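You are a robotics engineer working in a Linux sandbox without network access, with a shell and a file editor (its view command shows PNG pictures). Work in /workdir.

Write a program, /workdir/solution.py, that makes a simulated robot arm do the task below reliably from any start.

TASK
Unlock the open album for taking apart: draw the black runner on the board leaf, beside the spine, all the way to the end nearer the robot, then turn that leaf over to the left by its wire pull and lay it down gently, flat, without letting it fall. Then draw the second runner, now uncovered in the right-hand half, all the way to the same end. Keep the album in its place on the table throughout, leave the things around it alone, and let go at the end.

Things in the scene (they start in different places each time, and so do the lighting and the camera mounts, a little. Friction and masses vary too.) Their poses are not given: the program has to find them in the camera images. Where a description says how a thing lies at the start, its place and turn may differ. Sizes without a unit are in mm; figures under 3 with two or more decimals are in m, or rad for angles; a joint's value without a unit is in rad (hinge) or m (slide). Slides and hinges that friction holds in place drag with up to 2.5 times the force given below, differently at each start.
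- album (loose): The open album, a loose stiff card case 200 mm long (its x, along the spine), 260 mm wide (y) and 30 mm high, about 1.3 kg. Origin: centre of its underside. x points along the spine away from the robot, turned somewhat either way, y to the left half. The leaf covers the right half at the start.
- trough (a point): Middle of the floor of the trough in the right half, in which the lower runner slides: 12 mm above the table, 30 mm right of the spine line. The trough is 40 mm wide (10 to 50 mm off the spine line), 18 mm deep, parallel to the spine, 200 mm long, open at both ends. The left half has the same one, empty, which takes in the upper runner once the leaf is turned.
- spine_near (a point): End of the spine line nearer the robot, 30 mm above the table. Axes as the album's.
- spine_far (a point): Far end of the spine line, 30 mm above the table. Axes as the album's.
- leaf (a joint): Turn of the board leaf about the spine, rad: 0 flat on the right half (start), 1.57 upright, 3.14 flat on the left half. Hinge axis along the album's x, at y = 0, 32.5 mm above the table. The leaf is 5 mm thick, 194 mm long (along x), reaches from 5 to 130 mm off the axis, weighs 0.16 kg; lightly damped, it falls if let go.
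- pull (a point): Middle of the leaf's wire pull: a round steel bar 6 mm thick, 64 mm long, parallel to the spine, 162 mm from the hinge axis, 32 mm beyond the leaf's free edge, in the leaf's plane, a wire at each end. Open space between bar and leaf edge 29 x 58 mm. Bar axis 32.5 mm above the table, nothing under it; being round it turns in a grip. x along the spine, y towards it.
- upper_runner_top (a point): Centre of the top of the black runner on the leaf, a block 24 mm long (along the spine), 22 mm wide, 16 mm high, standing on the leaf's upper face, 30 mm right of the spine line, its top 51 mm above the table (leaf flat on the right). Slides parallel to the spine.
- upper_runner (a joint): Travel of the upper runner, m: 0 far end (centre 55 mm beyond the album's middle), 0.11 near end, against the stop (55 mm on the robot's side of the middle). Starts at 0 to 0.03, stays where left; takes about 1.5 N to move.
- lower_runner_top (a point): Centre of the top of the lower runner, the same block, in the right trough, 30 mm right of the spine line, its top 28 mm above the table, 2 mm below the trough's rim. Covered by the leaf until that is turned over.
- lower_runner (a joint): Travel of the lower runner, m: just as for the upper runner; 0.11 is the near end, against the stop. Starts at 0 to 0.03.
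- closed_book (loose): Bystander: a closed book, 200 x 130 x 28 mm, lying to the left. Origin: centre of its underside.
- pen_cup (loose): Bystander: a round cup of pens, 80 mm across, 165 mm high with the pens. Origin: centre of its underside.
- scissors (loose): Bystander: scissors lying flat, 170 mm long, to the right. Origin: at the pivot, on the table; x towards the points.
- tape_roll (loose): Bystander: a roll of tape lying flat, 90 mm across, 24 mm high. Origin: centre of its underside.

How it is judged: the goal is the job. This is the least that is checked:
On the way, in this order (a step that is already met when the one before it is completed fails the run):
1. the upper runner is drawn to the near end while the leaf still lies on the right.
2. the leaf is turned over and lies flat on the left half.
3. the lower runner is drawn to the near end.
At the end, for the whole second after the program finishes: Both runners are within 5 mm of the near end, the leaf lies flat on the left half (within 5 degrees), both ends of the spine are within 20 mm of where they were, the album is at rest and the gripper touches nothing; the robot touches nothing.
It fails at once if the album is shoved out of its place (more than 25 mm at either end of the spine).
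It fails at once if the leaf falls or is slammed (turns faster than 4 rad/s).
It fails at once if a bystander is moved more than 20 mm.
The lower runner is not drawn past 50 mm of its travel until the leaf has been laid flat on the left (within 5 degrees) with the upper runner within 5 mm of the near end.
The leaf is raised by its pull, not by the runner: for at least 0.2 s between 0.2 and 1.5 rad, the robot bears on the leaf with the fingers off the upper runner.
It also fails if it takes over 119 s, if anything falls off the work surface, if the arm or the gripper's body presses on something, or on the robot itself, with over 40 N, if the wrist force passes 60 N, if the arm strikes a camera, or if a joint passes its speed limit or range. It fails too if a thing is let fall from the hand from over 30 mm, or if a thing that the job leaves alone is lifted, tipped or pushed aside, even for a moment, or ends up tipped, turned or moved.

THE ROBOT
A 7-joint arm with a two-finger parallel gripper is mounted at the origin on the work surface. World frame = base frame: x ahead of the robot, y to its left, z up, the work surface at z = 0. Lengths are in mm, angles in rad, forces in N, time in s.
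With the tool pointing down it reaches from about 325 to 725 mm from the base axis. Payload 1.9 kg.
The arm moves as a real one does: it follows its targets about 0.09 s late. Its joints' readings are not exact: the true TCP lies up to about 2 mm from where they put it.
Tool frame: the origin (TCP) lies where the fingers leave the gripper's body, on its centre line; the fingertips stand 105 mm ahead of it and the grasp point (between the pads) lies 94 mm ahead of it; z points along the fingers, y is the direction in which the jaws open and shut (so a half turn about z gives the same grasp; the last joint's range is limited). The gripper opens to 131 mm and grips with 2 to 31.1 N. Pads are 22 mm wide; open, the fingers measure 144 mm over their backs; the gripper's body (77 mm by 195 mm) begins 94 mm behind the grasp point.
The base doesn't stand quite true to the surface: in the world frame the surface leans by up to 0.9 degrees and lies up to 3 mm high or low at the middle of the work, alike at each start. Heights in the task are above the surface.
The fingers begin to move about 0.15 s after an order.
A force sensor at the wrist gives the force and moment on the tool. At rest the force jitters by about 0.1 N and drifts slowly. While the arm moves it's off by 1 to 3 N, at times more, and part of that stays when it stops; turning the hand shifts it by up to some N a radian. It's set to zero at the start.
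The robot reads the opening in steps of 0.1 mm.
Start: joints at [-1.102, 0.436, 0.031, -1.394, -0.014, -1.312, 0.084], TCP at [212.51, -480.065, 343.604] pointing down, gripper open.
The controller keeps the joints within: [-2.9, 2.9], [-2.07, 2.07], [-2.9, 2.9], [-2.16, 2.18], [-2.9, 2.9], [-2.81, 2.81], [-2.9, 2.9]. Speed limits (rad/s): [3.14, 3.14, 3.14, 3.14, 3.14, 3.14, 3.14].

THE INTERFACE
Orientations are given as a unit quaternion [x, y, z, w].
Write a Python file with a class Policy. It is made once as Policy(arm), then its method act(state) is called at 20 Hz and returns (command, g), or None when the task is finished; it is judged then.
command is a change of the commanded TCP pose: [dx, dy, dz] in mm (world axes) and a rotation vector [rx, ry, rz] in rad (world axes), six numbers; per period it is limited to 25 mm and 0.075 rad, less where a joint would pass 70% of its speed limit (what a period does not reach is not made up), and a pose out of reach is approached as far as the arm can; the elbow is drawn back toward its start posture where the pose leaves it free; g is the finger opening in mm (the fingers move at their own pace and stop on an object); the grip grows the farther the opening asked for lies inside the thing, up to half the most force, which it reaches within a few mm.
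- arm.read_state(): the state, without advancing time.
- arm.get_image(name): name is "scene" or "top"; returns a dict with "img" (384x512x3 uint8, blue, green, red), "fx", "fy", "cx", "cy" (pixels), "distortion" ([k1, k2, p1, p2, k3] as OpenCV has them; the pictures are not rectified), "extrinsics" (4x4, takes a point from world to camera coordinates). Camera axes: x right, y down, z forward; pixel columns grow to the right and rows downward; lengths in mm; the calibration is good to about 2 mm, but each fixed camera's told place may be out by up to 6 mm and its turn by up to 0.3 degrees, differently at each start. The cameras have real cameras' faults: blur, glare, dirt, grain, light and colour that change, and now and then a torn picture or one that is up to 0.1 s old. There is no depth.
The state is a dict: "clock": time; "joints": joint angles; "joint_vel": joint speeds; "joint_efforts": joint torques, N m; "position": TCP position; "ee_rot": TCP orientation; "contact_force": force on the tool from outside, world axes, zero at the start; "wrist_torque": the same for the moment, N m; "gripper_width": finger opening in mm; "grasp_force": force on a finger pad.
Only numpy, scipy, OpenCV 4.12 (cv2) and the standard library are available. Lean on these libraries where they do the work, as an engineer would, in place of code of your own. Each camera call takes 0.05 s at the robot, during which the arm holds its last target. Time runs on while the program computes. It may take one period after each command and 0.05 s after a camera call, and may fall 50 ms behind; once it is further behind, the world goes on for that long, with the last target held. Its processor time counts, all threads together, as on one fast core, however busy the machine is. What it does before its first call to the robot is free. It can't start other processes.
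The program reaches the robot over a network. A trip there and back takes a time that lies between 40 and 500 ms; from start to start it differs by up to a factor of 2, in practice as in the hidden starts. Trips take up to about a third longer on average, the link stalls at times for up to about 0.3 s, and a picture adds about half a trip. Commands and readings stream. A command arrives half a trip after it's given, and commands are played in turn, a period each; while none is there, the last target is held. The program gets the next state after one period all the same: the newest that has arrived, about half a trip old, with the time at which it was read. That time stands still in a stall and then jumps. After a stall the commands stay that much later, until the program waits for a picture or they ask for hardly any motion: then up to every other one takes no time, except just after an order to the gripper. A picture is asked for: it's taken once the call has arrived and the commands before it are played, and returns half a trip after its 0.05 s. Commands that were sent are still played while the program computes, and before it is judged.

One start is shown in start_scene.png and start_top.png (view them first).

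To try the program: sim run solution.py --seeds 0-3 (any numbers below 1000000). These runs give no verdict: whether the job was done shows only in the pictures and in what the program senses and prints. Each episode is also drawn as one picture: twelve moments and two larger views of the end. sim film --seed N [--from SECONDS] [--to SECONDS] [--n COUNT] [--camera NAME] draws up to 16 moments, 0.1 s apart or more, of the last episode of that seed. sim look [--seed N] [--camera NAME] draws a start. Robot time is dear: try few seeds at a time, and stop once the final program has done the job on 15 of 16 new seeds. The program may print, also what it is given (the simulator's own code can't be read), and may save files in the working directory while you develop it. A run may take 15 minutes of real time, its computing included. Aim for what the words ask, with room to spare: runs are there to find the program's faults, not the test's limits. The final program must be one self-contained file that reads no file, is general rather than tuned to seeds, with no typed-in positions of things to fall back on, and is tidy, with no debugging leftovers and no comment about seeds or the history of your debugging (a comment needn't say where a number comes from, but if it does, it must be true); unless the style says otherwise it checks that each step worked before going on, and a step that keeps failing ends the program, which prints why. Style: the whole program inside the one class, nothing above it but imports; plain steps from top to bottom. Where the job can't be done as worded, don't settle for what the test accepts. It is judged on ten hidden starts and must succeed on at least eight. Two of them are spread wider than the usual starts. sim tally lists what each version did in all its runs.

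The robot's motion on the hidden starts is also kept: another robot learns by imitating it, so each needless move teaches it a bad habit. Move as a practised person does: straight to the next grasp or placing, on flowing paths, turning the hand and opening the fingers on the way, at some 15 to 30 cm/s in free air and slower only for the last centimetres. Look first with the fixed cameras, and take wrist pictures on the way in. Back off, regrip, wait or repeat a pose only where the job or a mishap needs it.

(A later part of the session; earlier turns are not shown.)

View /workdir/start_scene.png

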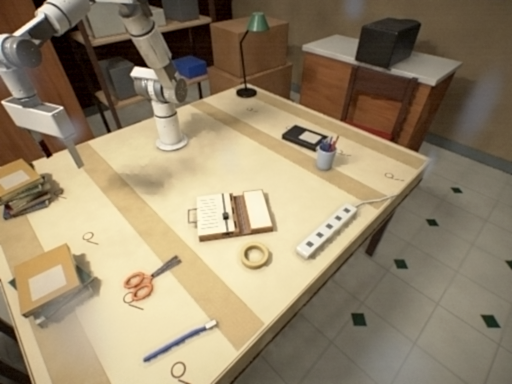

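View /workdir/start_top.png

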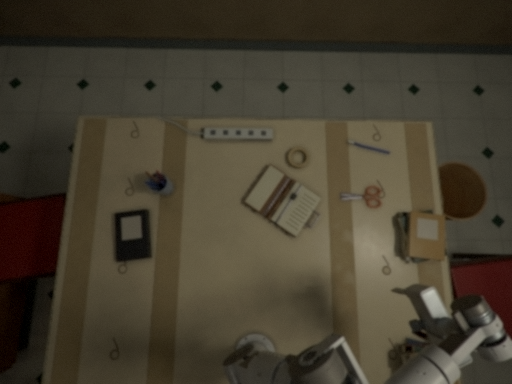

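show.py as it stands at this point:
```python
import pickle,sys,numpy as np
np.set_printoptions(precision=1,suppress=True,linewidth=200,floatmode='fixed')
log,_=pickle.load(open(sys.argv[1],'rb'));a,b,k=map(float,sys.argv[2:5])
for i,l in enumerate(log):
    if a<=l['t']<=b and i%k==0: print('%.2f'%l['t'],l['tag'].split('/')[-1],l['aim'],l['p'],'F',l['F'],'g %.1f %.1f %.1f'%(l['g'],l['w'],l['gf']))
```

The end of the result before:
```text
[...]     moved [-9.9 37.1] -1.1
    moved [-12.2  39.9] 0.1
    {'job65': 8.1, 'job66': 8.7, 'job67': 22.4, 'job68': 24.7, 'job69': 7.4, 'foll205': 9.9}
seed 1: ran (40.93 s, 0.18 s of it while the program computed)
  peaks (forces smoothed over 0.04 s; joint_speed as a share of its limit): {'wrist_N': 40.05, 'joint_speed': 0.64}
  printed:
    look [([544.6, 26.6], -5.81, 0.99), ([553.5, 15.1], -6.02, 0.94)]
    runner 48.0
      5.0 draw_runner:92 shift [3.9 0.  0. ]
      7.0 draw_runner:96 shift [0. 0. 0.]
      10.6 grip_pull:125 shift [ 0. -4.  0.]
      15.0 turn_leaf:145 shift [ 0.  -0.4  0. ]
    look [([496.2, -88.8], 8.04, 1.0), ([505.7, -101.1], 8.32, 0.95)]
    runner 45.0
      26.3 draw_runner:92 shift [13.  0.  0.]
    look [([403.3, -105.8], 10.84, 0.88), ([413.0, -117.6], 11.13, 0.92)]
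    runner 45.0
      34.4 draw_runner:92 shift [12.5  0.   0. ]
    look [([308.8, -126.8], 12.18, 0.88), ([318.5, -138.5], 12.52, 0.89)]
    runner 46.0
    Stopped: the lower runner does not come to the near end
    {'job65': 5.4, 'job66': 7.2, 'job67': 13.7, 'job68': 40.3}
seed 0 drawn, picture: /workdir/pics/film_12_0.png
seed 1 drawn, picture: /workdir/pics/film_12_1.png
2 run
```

```bash
cd /workdir; ls data; python3 show.py data/run_544_26.pkl 14.2 20.5 1; echo; python3 show.py data/run_517_82.pkl 15.2 22 2; sim film --seed 1 --from 15 --to 18 --n 12 --camera scene
```

```text
after.pkl
exp.pkl
exp_517.pkl
exp_562.pkl
run_517_82.pkl
run_544_26.pkl
s0.pkl
s1.pkl
s2.pkl
s3.pkl
s4.pkl
s5.pkl
14.22 turn138 [  3.9 157.8  40.5] [  3.4 154.5  66.2] F [3.2 0.8 1.9] g 0.0 5.4 15.6
14.28 turn138 [  3.9 157.9  38.8] [  3.4 155.6  60.6] F [3.5 0.7 1.1] g 0.0 5.4 15.6
14.32 turn138 [  3.9 157.9  37.8] [  3.4 156.2  55.5] F [2.9 1.1 0.6] g 0.0 5.4 15.6
14.38 turn138 [  3.9 158.0  37.1] [  3.4 156.8  51.1] F [3.0 0.7 0.8] g 0.0 5.4 15.6
14.43 turn138 [  3.9 158.0  36.6] [  3.4 157.1  47.3] F [ 3.4  0.7 -0.0] g 0.0 5.4 15.6
14.47 turn138 [  3.9 158.0  36.1] [  3.4 157.3  44.1] F [ 2.4  1.6 -0.0] g 0.0 5.4 15.6
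14.53 turn138 [  3.9 158.0  35.6] [  3.4 157.5  41.5] F [2.6 1.0 0.2] g 0.0 5.4 15.6
14.57 turn138 [  3.9 158.0  35.1] [  3.5 157.5  39.6] F [2.5 1.0 0.0] g 0.0 5.4 15.6
14.62 turn138 [  3.9 158.0  34.6] [  3.4 157.5  38.2] F [2.9 0.8 0.3] g 0.0 5.4 15.6
14.68 turn138 [  3.9 158.0  34.1] [  3.4 157.5  37.4] F [2.8 0.5 0.2] g 0.0 5.4 15.6
14.72 turn138 [  3.9 158.0  33.6] [  3.5 157.6  36.9] F [2.2 0.3 0.5] g 0.0 5.4 15.6
14.78 turn138 [  3.9 158.0  33.1] [  3.4 157.6  36.4] F [2.3 0.2 0.3] g 0.0 5.4 15.6
14.82 turn138 [  3.9 158.1  32.6] [  3.5 157.5  35.9] F [ 2.1 -0.1  0.4] g 0.0 5.4 15.6
14.88 turn138 [  3.9 158.1  32.1] [  3.5 157.5  35.4] F [ 2.0 -0.1  0.5] g 0.0 5.4 15.6
14.93 turn138 [  3.9 158.1  31.6] [  3.5 157.5  34.7] F [ 1.5 -0.3  0.4] g 0.0 5.4 15.6
14.97 turn138 [  3.9 158.1  31.1] [  3.5 157.6  34.4] F [ 1.2 -1.3  3.0] g 0.0 5.4 15.6
15.03 turn146 [  3.8 158.0  31.5] [  3.5 157.6  34.4] F [ 0.5 -2.1  4.6] g 20.0 5.4 15.6
15.08 turn146 [  3.7 157.8  32.8] [  3.5 157.6  34.3] F [-0.1 -2.7  6.8] g 20.0 5.4 15.6
15.12 turn146 [  3.6 157.6  34.0] [  3.5 157.6  34.2] F [-0.7 -3.1  8.5] g 20.0 5.4 15.6
15.18 turn146 [  3.5 157.6  34.4] [  3.5 157.6  34.2] F [-1.2 -3.6 10.3] g 20.0 5.4 15.6
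15.22 turn146 [  3.5 157.6  34.4] [  3.5 157.6  34.1] F [-1.6 -4.0 11.8] g 20.0 5.4 15.6
15.28 turn146 [  3.5 157.6  34.4] [  3.6 157.6  34.1] F [-2.0 -3.9 13.0] g 20.0 5.4 15.6
15.32 turn146 [  3.5 157.6  34.4] [  3.5 157.6  34.0] F [-2.2  1.9 13.2] g 20.0 5.4 15.6
15.38 turn146 [  3.5 157.6  34.4] [  3.8 157.8  33.8] F [-3.3 -2.3 12.1] g 20.0 5.7 6.2
15.43 draw82 [  3.9 157.6  34.9] [  5.9 163.4  33.4] F [  2.1 -20.2   7.5] g 20.0 11.5 7.8
15.47 draw82 [  4.8 157.5  36.5] [  2.2 182.4  36.9] F [ 0.9 -0.1  1.9] g 20.0 17.1 1.8
15.53 draw82 [  6.2 157.2  39.2] [ -2.2 196.3  37.9] F [0.1 7.3 1.1] g 20.0 19.0 0.0
15.57 draw82 [  7.8 156.2  43.1] [ -3.3 195.0  36.8] F [-1.5  4.3 -0.5] g 20.0 19.6 0.0
15.62 draw82 [  9.7 154.1  47.8] [ -0.4 190.4  37.1] F [-0.4  7.7 -0.7] g 20.0 19.9 2.4
15.68 draw82 [ 12.0 150.5  53.1] [  1.3 187.6  37.1] F [ 0.8  4.9 -0.9] g 20.0 19.9 1.2
15.72 draw82 [ 14.7 145.5  58.6] [  1.5 187.2  37.2] F [ 0.3  6.5 -0.4] g 20.0 19.9 1.9
15.78 draw82 [ 17.8 138.9  64.3] [  1.5 187.2  37.5] F [ 0.2  7.4 -1.9] g 4.0 20.1 2.1
15.82 draw82 [ 21.4 130.8  69.8] [  2.1 186.7  39.2] F [-0.4  7.2 -1.8] g 4.0 20.1 1.9
15.88 draw82 [ 25.4 121.3  75.2] [  3.8 185.3  42.6] F [-0.8  6.0 -1.2] g 4.0 20.1 1.6
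15.93 draw82 [ 29.8 110.3  80.3] [  6.5 183.1  47.3] F [ 0.4  6.4 -0.8] g 4.0 20.1 1.6
15.97 draw82 [34.7 98.2 85.0] [  9.4 180.4  53.0] F [ 0.0  6.1 -0.4] g 4.0 20.1 1.8
16.03 draw82 [39.5 85.8 88.9] [ 13.0 176.1  60.2] F [-0.5  7.4 -0.3] g 4.0 20.1 2.2
16.07 draw82 [44.4 73.3 92.2] [ 15.8 171.9  65.4] F [-0.8  7.2 -1.2] g 4.0 20.1 2.6
16.13 draw82 [49.1 60.9 94.7] [ 20.1 164.2  72.5] F [-1.2  9.1 -0.1] g 4.0 19.2 3.2
16.18 draw82 [53.6 49.0 96.5] [ 23.8 157.9  77.6] F [-0.6 12.0  1.6] g 4.0 14.1 3.3
16.23 draw82 [57.9 37.6 97.6] [ 28.3 147.7  83.1] F [-0.2  9.3  0.5] g 4.0 7.6 2.6
16.27 draw82 [62.0 26.8 98.1] [ 32.4 134.2  87.5] F [0.1 9.1 0.6] g 4.0 6.3 15.6
16.32 draw82 [65.9 16.5 97.9] [ 37.2 120.4  91.3] F [0.5 7.8 0.9] g 4.0 6.4 15.8
16.38 draw82 [69.5  6.8 97.0] [ 41.9 107.3  95.1] F [-0.3  7.0  1.2] g 4.0 6.7 16.2
16.43 draw82 [72.9 -2.2 95.4] [46.9 94.9 98.7] F [0.3 7.0 1.4] g 4.0 6.9 16.5
16.48 draw82 [ 76.0 -10.4  92.8] [ 51.8  83.1 101.2] F [-0.5  7.5  0.1] g 4.0 7.0 17.2
16.53 draw82 [ 78.7 -17.7  89.2] [ 57.0  69.7 102.8] F [-0.3  7.4  0.6] g 4.0 6.7 15.0
16.57 draw82 [ 80.9 -23.7  84.6] [ 60.7  60.3 103.5] F [0.7 8.2 0.8] g 4.0 7.0 16.1
16.62 draw82 [ 82.5 -28.1  79.0] [ 64.6  49.5 103.6] F [0.8 7.0 2.2] g 4.0 7.3 16.1
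16.68 draw82 [ 83.6 -30.9  73.0] [ 68.3  39.5 103.2] F [0.7 7.2 2.5] g 4.0 7.5 13.7
16.73 draw82 [ 84.2 -32.6  67.2] [ 72.7  28.4 101.6] F [0.8 9.9 1.9] g 4.0 6.3 0.2
16.77 draw82 [ 84.6 -33.5  61.9] [75.8 16.8 98.9] F [1.2 1.5 0.5] g 4.0 4.9 0.0
16.82 draw82 [ 84.7 -34.0  57.0] [78.8  5.1 95.3] F [ 1.3  1.8 -0.6] g 4.0 4.3 0.0
16.88 draw82 [ 84.8 -34.2  52.8] [81.0 -2.1 90.7] F [0.8 1.3 0.3] g 4.0 4.0 0.0
16.93 draw82 [ 84.9 -34.3  49.2] [82.2 -4.8 85.3] F [2.0 1.9 1.3] g 4.0 4.0 0.0
16.98 draw82 [ 84.9 -34.4  46.2] [83.1 -6.0 78.1] F [0.6 2.2 1.5] g 4.0 4.0 0.0
17.02 draw82 [ 84.9 -34.4  43.8] [83.5 -6.9 72.9] F [1.2 2.4 0.6] g 4.0 4.0 0.0
17.07 draw82 [ 84.9 -34.4  42.0] [84.2 -7.7 67.3] F [ 0.9  2.0 -0.5] g 4.0 4.0 0.0
17.12 draw82 [ 84.9 -34.4  40.5] [84.7 -7.9 62.5] F [1.0 2.4 0.1] g 4.0 4.0 0.0
17.18 draw82 [ 84.9 -34.4  39.0] [84.8 -7.6 58.1] F [ 1.5  2.9 -0.1] g 4.0 4.0 0.0
17.23 draw82 [ 84.9 -34.4  37.5] [84.7 -7.1 54.1] F [ 1.1  2.6 -0.9] g 4.0 4.0 0.0
17.27 draw82 [ 84.9 -34.4  36.0] [84.7 -7.0 50.8] F [ 0.9  1.9 -0.1] g 4.0 4.0 0.0
17.32 draw82 [ 84.9 -34.4  34.5] [84.7 -7.1 48.2] F [ 1.0  1.9 -0.7] g 4.0 4.0 0.0
17.38 draw82 [ 84.9 -34.4  33.0] [84.8 -7.1 48.0] F [-1.0  2.3  5.4] g 4.0 4.0 2.7
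17.43 draw82 [ 84.9 -34.4  31.6] [84.8 -7.1 47.7] F [-2.9  0.5 13.2] g 4.0 3.9 6.7
17.48 draw82 [ 84.9 -34.4  31.0] [84.8 -7.1 47.6] F [-3.9  1.0 15.4] g 4.0 3.9 7.5
17.53 draw94 [ 84.3 -34.4  31.0] [84.9 -7.1 47.5] F [-5.4  0.5 19.9] g 4.0 3.9 9.9
17.57 draw94 [ 82.5 -34.4  31.0] [84.9 -7.1 47.4] F [-6.8 -0.0 23.5] g 4.0 3.9 11.6
17.63 draw94 [ 79.4 -34.4  31.0] [84.9 -7.1 47.3] F [-8.3 -0.5 28.0] g 4.0 3.9 13.9
17.68 draw94 [ 75.1 -34.4  31.0] [84.9 -7.1 47.2] F [-9.5 -0.9 31.3] g 4.0 3.9 15.5
17.73 draw94 [ 70.2 -34.4  31.0] [84.9 -7.1 47.1] F [-10.5  -0.8  34.8] g 4.0 3.9 17.3
17.77 draw94 [ 65.3 -34.4  31.0] [85.0 -7.2 47.1] F [-11.3  -1.3  37.0] g 4.0 3.9 18.3
17.82 draw94 [ 60.3 -34.4  31.0] [84.9 -7.1 47.0] F [-11.1  -1.4  38.7] g 4.0 3.9 19.2
17.88 draw94 [ 55.4 -34.4  31.0] [84.9 -7.2 47.0] F [-9.5 -1.0 38.6] g 4.0 3.9 19.1
17.93 draw94 [ 50.4 -34.4  31.0] [84.7 -7.1 47.1] F [-6.8 -0.7 36.3] g 4.0 3.9 18.0
17.98 draw94 [ 45.5 -34.4  31.0] [84.5 -7.1 47.1] F [-2.8 -0.5 33.0] g 4.0 3.9 16.3
18.02 draw94 [ 40.6 -34.4  31.0] [84.3 -7.1 47.2] F [ 2.6  0.6 28.3] g 4.0 3.9 14.0
18.07 draw94 [ 35.6 -34.4  31.0] [84.0 -7.0 47.4] F [ 8.5  1.8 24.2] g 4.0 3.9 11.7
18.12 draw94 [ 30.7 -34.4  31.0] [83.6 -7.1 47.5] F [14.1  2.1 19.3] g 4.0 3.9 9.4
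18.18 draw94 [ 25.7 -34.4  31.0] [80.0 -6.1 47.5] F [14.1  3.6 19.8] g 4.0 3.9 9.5
18.23 draw94 [ 20.8 -34.4  31.0] [73.5 -4.6 47.4] F [11.4  3.7 21.4] g 4.0 3.9 10.2
18.27 draw94 [ 15.9 -34.4  31.0] [68.5 -3.7 47.5] F [12.8  4.8 20.7] g 4.0 3.9 10.0
18.32 draw94 [ 10.9 -34.4  31.0] [64.1 -3.1 47.4] F [13.4  5.5 20.3] g 4.0 3.9 9.9
18.38 draw94 [  6.0 -34.4  31.0] [59.1 -2.6 47.4] F [13.1  4.8 20.9] g 4.0 3.9 10.1
18.43 draw94 [  1.0 -34.4  31.0] [54.0 -2.2 47.4] F [12.4  5.5 21.1] g 4.0 3.9 10.2
18.48 draw94 [ -3.9 -34.4  31.0] [49.2 -2.0 47.4] F [12.5  5.6 21.7] g 4.0 3.9 10.3
18.52 draw94 [ -8.8 -34.4  31.0] [44.4 -1.8 47.4] F [12.1  6.0 22.0] g 4.0 3.9 10.4
18.57 draw94 [-13.2 -34.4  31.0] [39.5 -1.7 47.4] F [11.9  5.7 21.5] g 4.0 3.9 10.5
18.62 draw94 [-17.1 -34.4  31.0] [34.7 -1.6 47.4] F [12.4  5.5 21.4] g 4.0 3.9 10.6
18.68 draw94 [-20.3 -34.4  31.0] [29.9 -1.6 47.4] F [13.1  5.2 21.9] g 4.0 3.9 10.7
18.73 draw94 [-22.9 -34.4  31.0] [24.3 -1.6 47.3] F [12.4  5.2 22.7] g 4.0 3.9 10.9
18.77 draw94 [-24.9 -34.4  31.0] [20.4 -1.7 47.3] F [11.9  6.7 22.9] g 4.0 3.9 11.0
18.82 draw94 [-26.3 -34.4  31.0] [15.6 -1.8 47.3] F [13.0  6.1 22.9] g 4.0 3.9 11.1
18.88 draw94 [-27.1 -34.4  31.0] [11.0 -2.0 47.3] F [12.5  6.0 23.7] g 4.0 3.9 11.2
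18.93 draw94 [-27.6 -34.4  31.0] [ 6.9 -2.1 47.3] F [12.7  6.2 23.2] g 4.0 3.9 11.3
18.98 draw94 [-28.1 -34.4  31.0] [ 2.9 -2.3 47.3] F [12.1  6.3 23.3] g 4.0 3.9 11.4
19.02 draw94 [-28.6 -34.4  31.0] [ 0.6 -2.4 47.3] F [12.5  6.0 23.5] g 4.0 3.9 11.4
19.07 draw94 [-29.1 -34.4  31.0] [-1.7 -2.5 47.3] F [12.6  5.4 23.2] g 4.0 3.9 11.5
19.12 draw94 [-29.6 -34.4  31.0] [-3.4 -2.6 47.3] F [12.6  5.3 23.0] g 4.0 3.9 11.5
19.18 draw94 [-30.1 -34.4  31.0] [-4.4 -2.6 47.3] F [12.5  5.5 23.6] g 4.0 3.9 11.6
19.23 draw94 [-30.6 -34.4  31.0] [-5.0 -2.6 47.3] F [13.2  5.9 23.7] g 4.0 3.9 11.6
19.28 draw94 [-31.1 -34.4  31.0] [-5.4 -2.7 47.3] F [13.5  6.1 23.5] g 4.0 3.9 11.6
19.32 draw94 [-31.6 -34.4  31.0] [-5.8 -2.7 47.3] F [13.4  5.9 23.7] g 4.0 3.9 11.7
19.38 draw94 [-32.1 -34.4  31.0] [-6.3 -2.8 47.2] F [13.4  6.0 23.8] g 4.0 3.9 11.7
19.43 draw94 [-32.6 -34.4  31.0] [-6.8 -2.8 47.2] F [13.6  6.2 23.9] g 4.0 3.9 11.7
19.48 draw94 [-33.1 -34.4  31.0] [-7.2 -2.8 47.2] F [13.3  6.1 23.8] g 4.0 3.9 11.7
19.52 draw94 [-33.6 -34.4  31.0] [-7.7 -2.9 47.3] F [13.3  5.9 23.8] g 4.0 3.9 11.7
19.57 draw94 [-34.1 -34.4  31.0] [-8.2 -2.9 47.2] F [13.3  6.2 23.9] g 4.0 3.9 11.8
19.62 draw94 [-34.5 -34.4  31.0] [-8.6 -2.9 47.3] F [13.1  6.1 24.0] g 4.0 3.9 11.8
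19.68 draw94 [-35.0 -34.4  31.0] [-9.1 -3.0 47.2] F [12.8  6.0 24.3] g 4.0 3.9 11.8
19.73 draw94 [-35.5 -34.4  31.0] [-9.6 -3.0 47.2] F [13.0  6.1 24.0] g 4.0 3.9 11.8
19.77 draw94 [-36.0 -34.4  31.0] [-10.0  -3.0  47.3] F [13.5  5.7 24.0] g 4.0 3.9 11.9
19.82 draw94 [-36.5 -34.4  31.0] [-10.5  -3.1  47.2] F [13.6  5.9 24.2] g 4.0 3.9 11.9
19.88 draw94 [-37.0 -34.4  31.0] [-11.0  -3.1  47.2] F [13.4  6.0 24.1] g 4.0 3.9 11.9
19.93 draw94 [-37.5 -34.4  31.0] [-11.5  -3.1  47.3] F [13.2  5.9 24.1] g 4.0 3.9 11.9
19.98 draw94 [-38.0 -34.4  31.0] [-11.9  -3.2  47.2] F [13.1  5.9 24.3] g 4.0 3.9 11.9
20.02 draw94 [-38.5 -34.4  31.0] [-12.4  -3.2  47.2] F [13.2  6.1 24.1] g 4.0 3.9 11.9
20.07 draw94 [-39.0 -34.4  31.0] [-12.9  -3.2  47.2] F [13.0  5.9 24.3] g 4.0 3.9 11.9
20.12 draw94 [-39.5 -34.4  31.0] [-13.3  -3.2  47.2] F [13.1  6.2 24.4] g 4.0 3.9 11.9
20.18 draw94 [-40.0 -34.4  31.0] [-13.8  -3.3  47.2] F [13.2  6.2 24.6] g 4.0 3.9 12.0
20.23 draw94 [-40.5 -34.4  31.0] [-14.3  -3.3  47.2] F [13.4  6.4 24.6] g 4.0 3.9 12.0
20.27 draw94 [-41.0 -34.4  31.0] [-14.7  -3.4  47.2] F [13.4  6.3 24.4] g 4.0 3.9 12.0
20.32 draw94 [-41.5 -34.4  31.0] [-15.2  -3.4  47.2] F [13.5  5.9 24.4] g 4.0 3.9 12.0
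20.38 draw94 [-42.0 -34.4  31.0] [-15.7  -3.4  47.2] F [13.4  5.8 24.5] g 4.0 3.9 12.1
20.43 draw94 [-42.5 -34.4  31.0] [-16.1  -3.5  47.2] F [13.8  6.3 24.1] g 4.0 3.9 12.1
20.48 draw94 [-42.9 -34.4  31.0] [-16.6  -3.5  47.2] F [13.6  5.8 24.3] g 4.0 3.9 12.1

15.25 turn138 [  0.2 162.0  32.6] [ -0.5 163.4  36.2] F [-6.9  3.1  1.9] g 0.0 5.4 15.5
15.34 turn138 [  0.2 162.0  31.6] [ -0.5 163.4  35.2] F [-7.3  3.5  1.5] g 0.0 5.4 15.5
15.44 turn138 [  0.2 162.0  30.6] [ -0.5 163.5  34.2] F [-7.1  3.5  1.8] g 0.0 5.4 15.5
15.55 turn138 [  0.2 162.0  29.6] [ -0.5 163.5  33.1] F [-7.4  3.3  1.5] g 0.0 5.4 15.5
15.65 turn138 [  0.2 162.0  28.6] [ -0.5 163.5  32.1] F [-6.8  3.2  1.5] g 0.0 5.4 15.6
15.75 turn138 [  0.2 162.0  27.6] [ -0.4 163.2  31.0] F [-6.5  3.2  1.6] g 0.0 5.4 15.5
15.85 turn138 [  0.2 161.9  26.6] [ -0.3 163.2  30.6] F [-7.5  3.3  4.5] g 0.0 5.4 15.5
15.95 turn146 [ -0.1 162.6  28.6] [ -0.3 163.2  30.4] F [-8.5  2.3  9.9] g 20.0 5.4 15.6
16.05 turn146 [ -0.3 163.2  30.5] [ -0.3 163.2  30.3] F [-9.3  1.5 13.5] g 20.0 5.4 15.6
16.15 turn146 [ -0.3 163.2  30.5] [ -0.3 163.3  30.2] F [-9.9  1.0 16.5] g 20.0 5.4 15.6
16.25 turn146 [ -0.3 163.2  30.5] [ -0.3 163.1  29.8] F [-10.4  -0.1  19.8] g 20.0 5.8 8.0
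16.35 draw82 [  1.0 163.1  32.6] [  2.7 186.2  35.9] F [-6.6 -0.4  2.7] g 20.0 17.1 0.5
16.45 draw82 [  3.9 161.8  39.2] [ -0.7 193.6  34.4] F [-8.6 -0.8  0.7] g 20.0 19.6 0.0
16.55 draw82 [  8.1 156.2  49.3] [ -0.1 189.6  34.0] F [-6.6 -0.8  0.6] g 20.0 19.9 0.0
16.65 draw82 [ 13.9 144.7  60.6] [  0.0 189.2  34.6] F [-6.8  0.2  0.3] g 4.0 19.9 0.6
16.75 draw82 [ 21.5 127.2  71.9] [  2.5 187.9  39.8] F [-7.0 -1.5  1.0] g 4.0 19.9 0.0
16.85 draw82 [ 30.7 104.3  82.2] [  6.8 186.1  50.1] F [-6.7 -1.4  1.4] g 4.0 19.9 0.0
16.95 draw82 [40.4 79.4 89.9] [ 12.5 176.5  61.7] F [-7.0 -1.9  0.9] g 4.0 19.9 0.0
17.05 draw82 [49.6 55.2 94.7] [ 19.6 160.7  73.2] F [-6.6 -2.2  1.7] g 4.0 14.1 0.0
17.15 draw82 [58.0 33.0 96.9] [ 28.6 139.1  84.3] F [-6.9  0.2  2.7] g 4.0 5.2 0.0
17.25 draw82 [65.6 13.0 96.3] [ 38.6 113.1  93.2] F [-6.9 -1.9  2.2] g 4.0 4.2 0.0
17.35 draw82 [72.1 -4.4 92.5] [47.7 88.0 98.5] F [-7.0 -1.7  0.3] g 4.0 4.0 0.0
17.45 draw82 [ 77.1 -17.8  84.5] [ 56.1  65.0 101.1] F [-7.1 -1.5  0.1] g 4.0 4.0 0.0
17.55 draw82 [ 79.9 -25.3  73.1] [ 63.7  44.2 101.1] F [-6.3 -0.5 -0.2] g 4.0 4.0 0.0
17.65 draw82 [ 80.9 -27.9  61.9] [70.4 25.9 98.1] F [-6.1 -0.6  0.8] g 4.0 4.0 0.0
17.75 draw82 [ 81.1 -28.6  52.8] [75.8 11.0 91.2] F [-6.9 -1.9  1.3] g 4.0 4.0 0.0
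17.85 draw82 [ 81.2 -28.8  46.2] [78.4  2.4 80.0] F [-6.0 -1.6  0.9] g 4.0 4.0 0.0
17.95 draw82 [ 81.2 -28.8  42.0] [79.7  0.8 68.1] F [-6.7 -0.1  1.8] g 4.0 4.0 0.0
18.05 draw82 [ 81.2 -28.8  39.0] [81.2  0.7 59.1] F [-7.1 -1.4  1.4] g 4.0 4.0 0.0
18.15 draw82 [ 81.2 -28.8  36.0] [81.3  0.6 52.0] F [-7.4 -1.4  0.7] g 4.0 4.0 0.0
18.25 draw82 [ 81.2 -28.8  33.0] [81.2  0.5 47.2] F [-7.6 -1.8  0.7] g 4.0 4.0 0.0
18.35 draw82 [ 81.2 -28.8  31.0] [81.5  0.3 44.3] F [-6.6 -1.7  1.6] g 4.0 4.0 0.0
18.45 draw94 [ 78.8 -28.8  31.0] [81.5  0.1 41.4] F [-7.1 -1.4  1.4] g 4.0 4.0 0.0
18.55 draw94 [ 71.4 -28.8  31.0] [81.4  0.1 38.2] F [-7.1 -1.3  1.7] g 4.0 4.0 0.0
18.65 draw94 [ 61.6 -28.8  31.0] [81.1  0.1 35.4] F [-6.8 -1.2  0.6] g 4.0 4.0 0.0
18.75 draw94 [ 51.7 -28.8  31.0] [79.5  0.2 34.4] F [-6.3 -1.7  1.6] g 4.0 4.0 0.0
18.85 draw94 [ 41.8 -28.8  31.0] [73.3  0.7 34.1] F [-6.5 -0.7  0.7] g 4.0 4.0 0.0
18.95 draw94 [ 31.9 -28.8  31.0] [64.2  0.6 34.9] F [-6.3 -0.9  0.8] g 4.0 4.0 0.0
19.05 draw94 [ 22.0 -28.8  31.0] [54.3  0.3 35.2] F [-7.1 -1.8  1.2] g 4.0 4.0 0.0
19.15 draw94 [ 12.2 -28.8  31.0] [44.6  0.3 35.3] F [-7.5 -2.1  1.5] g 4.0 4.0 0.0
19.25 draw94 [  2.3 -28.8  31.0] [37.4  0.3 35.6] F [-5.3 -1.3 -0.5] g 4.0 4.0 1.3
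19.34 draw94 [ -7.6 -28.8  31.0] [28.1  0.2 35.6] F [-4.5 -1.7 -2.1] g 4.0 4.0 1.3
19.45 draw94 [-17.0 -28.8  31.0] [17.5  0.2 35.6] F [-4.5 -0.6 -1.2] g 4.0 4.0 1.2
19.55 draw94 [-24.0 -28.8  31.0] [ 7.6  0.1 35.6] F [-4.2 -1.6 -2.2] g 4.0 4.0 1.2
19.64 draw94 [-28.6 -28.8  31.0] [-1.4  0.1 35.7] F [-4.0 -0.6 -1.7] g 4.0 4.0 1.2
19.75 draw94 [-30.8 -28.8  31.0] [-11.8   0.0  35.8] F [-5.0 -1.4 -1.1] g 4.0 4.0 1.2
19.84 draw94 [-31.8 -28.8  31.0] [-19.8  -0.0  35.8] F [-5.2 -1.6 -1.9] g 4.0 4.0 1.2
19.94 draw94 [-32.8 -28.8  31.0] [-25.8  -0.1  35.8] F [-4.8 -1.5 -0.8] g 4.0 4.0 1.2
20.04 draw94 [-33.8 -28.8  31.0] [-29.2  -0.1  35.7] F [-4.7 -1.3 -0.0] g 4.0 4.0 1.2
20.15 draw94 [-34.8 -28.8  31.0] [-30.6  -0.1  35.7] F [-4.2 -1.8  1.1] g 4.0 4.0 1.2
20.25 draw94 [-35.8 -28.8  31.0] [-31.8  -0.1  35.6] F [-4.4 -1.6  1.4] g 4.0 4.0 1.2
20.35 draw94 [-36.8 -28.8  31.0] [-32.9  -0.1  35.6] F [-4.5 -1.7  2.0] g 4.0 4.0 1.2
20.45 draw94 [-37.8 -28.8  31.0] [-34.1  -0.1  35.5] F [-4.3 -1.6  2.3] g 4.0 4.0 1.2
20.55 draw94 [-38.7 -28.8  31.0] [-35.1  -0.1  35.5] F [-4.3 -1.9  2.6] g 4.0 4.0 1.2
20.64 draw94 [-39.7 -28.8  31.0] [-36.1  -0.1  35.5] F [-4.2 -2.1  2.9] g 4.0 4.0 1.2
20.75 draw94 [-40.7 -28.8  31.0] [-37.2  -0.1  35.4] F [-4.5 -1.8  3.3] g 4.0 4.0 1.2
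20.85 draw94 [-41.7 -28.8  31.0] [-38.2  -0.1  35.4] F [-4.3 -2.1  4.1] g 4.0 4.0 1.2
20.94 draw94 [-42.7 -28.8  31.0] [-39.2  -0.1  35.3] F [-4.6 -2.2  3.5] g 4.0 4.0 1.2
21.05 draw94 [-43.7 -28.8  31.0] [-40.3  -0.1  35.3] F [-4.4 -1.9  3.7] g 4.0 4.0 1.2
21.15 draw94 [-44.7 -28.8  31.0] [-40.5  -0.1  35.3] F [-3.1 -1.8  3.4] g 4.0 4.0 1.7
21.25 foll205 [-44.8 -28.8  31.5] [-40.6  -0.1  35.4] F [-1.8 -1.9  2.8] g 4.0 4.0 2.4
21.34 foll205 [-42.5 -28.8  35.7] [-40.9  -0.1  35.4] F [-1.0 -1.8  2.2] g 4.0 4.0 2.7
21.45 foll205 [-39.8 -28.8  44.9] [-42.8   0.3  35.4] F [-1.6 -1.4  2.6] g 4.0 4.0 2.6
21.54 foll205 [-37.4 -28.8  59.1] [-43.6   0.4  35.4] F [-2.3 -0.9  1.6] g 4.0 4.0 2.3
21.65 foll205 [-35.2 -28.8  77.9] [-46.2   0.7  36.7] F [-4.5 -0.4 -2.1] g 4.0 4.0 1.2
21.75 foll205 [-33.6 -28.8  94.7] [-45.4   0.4  45.1] F [-6.9 -0.4  0.9] g 4.0 4.0 0.0
21.85 foll205 [-32.1 -28.8 106.6] [-40.7   0.1  58.7] F [-5.2 -2.0  2.2] g 4.0 4.0 0.0
21.94 foll205 [-30.8 -28.8 113.7] [-38.5   0.2  74.9] F [-5.7 -0.7  2.0] g 4.0 4.0 0.0
picture: /workdir/pics/part_0_1.png
```

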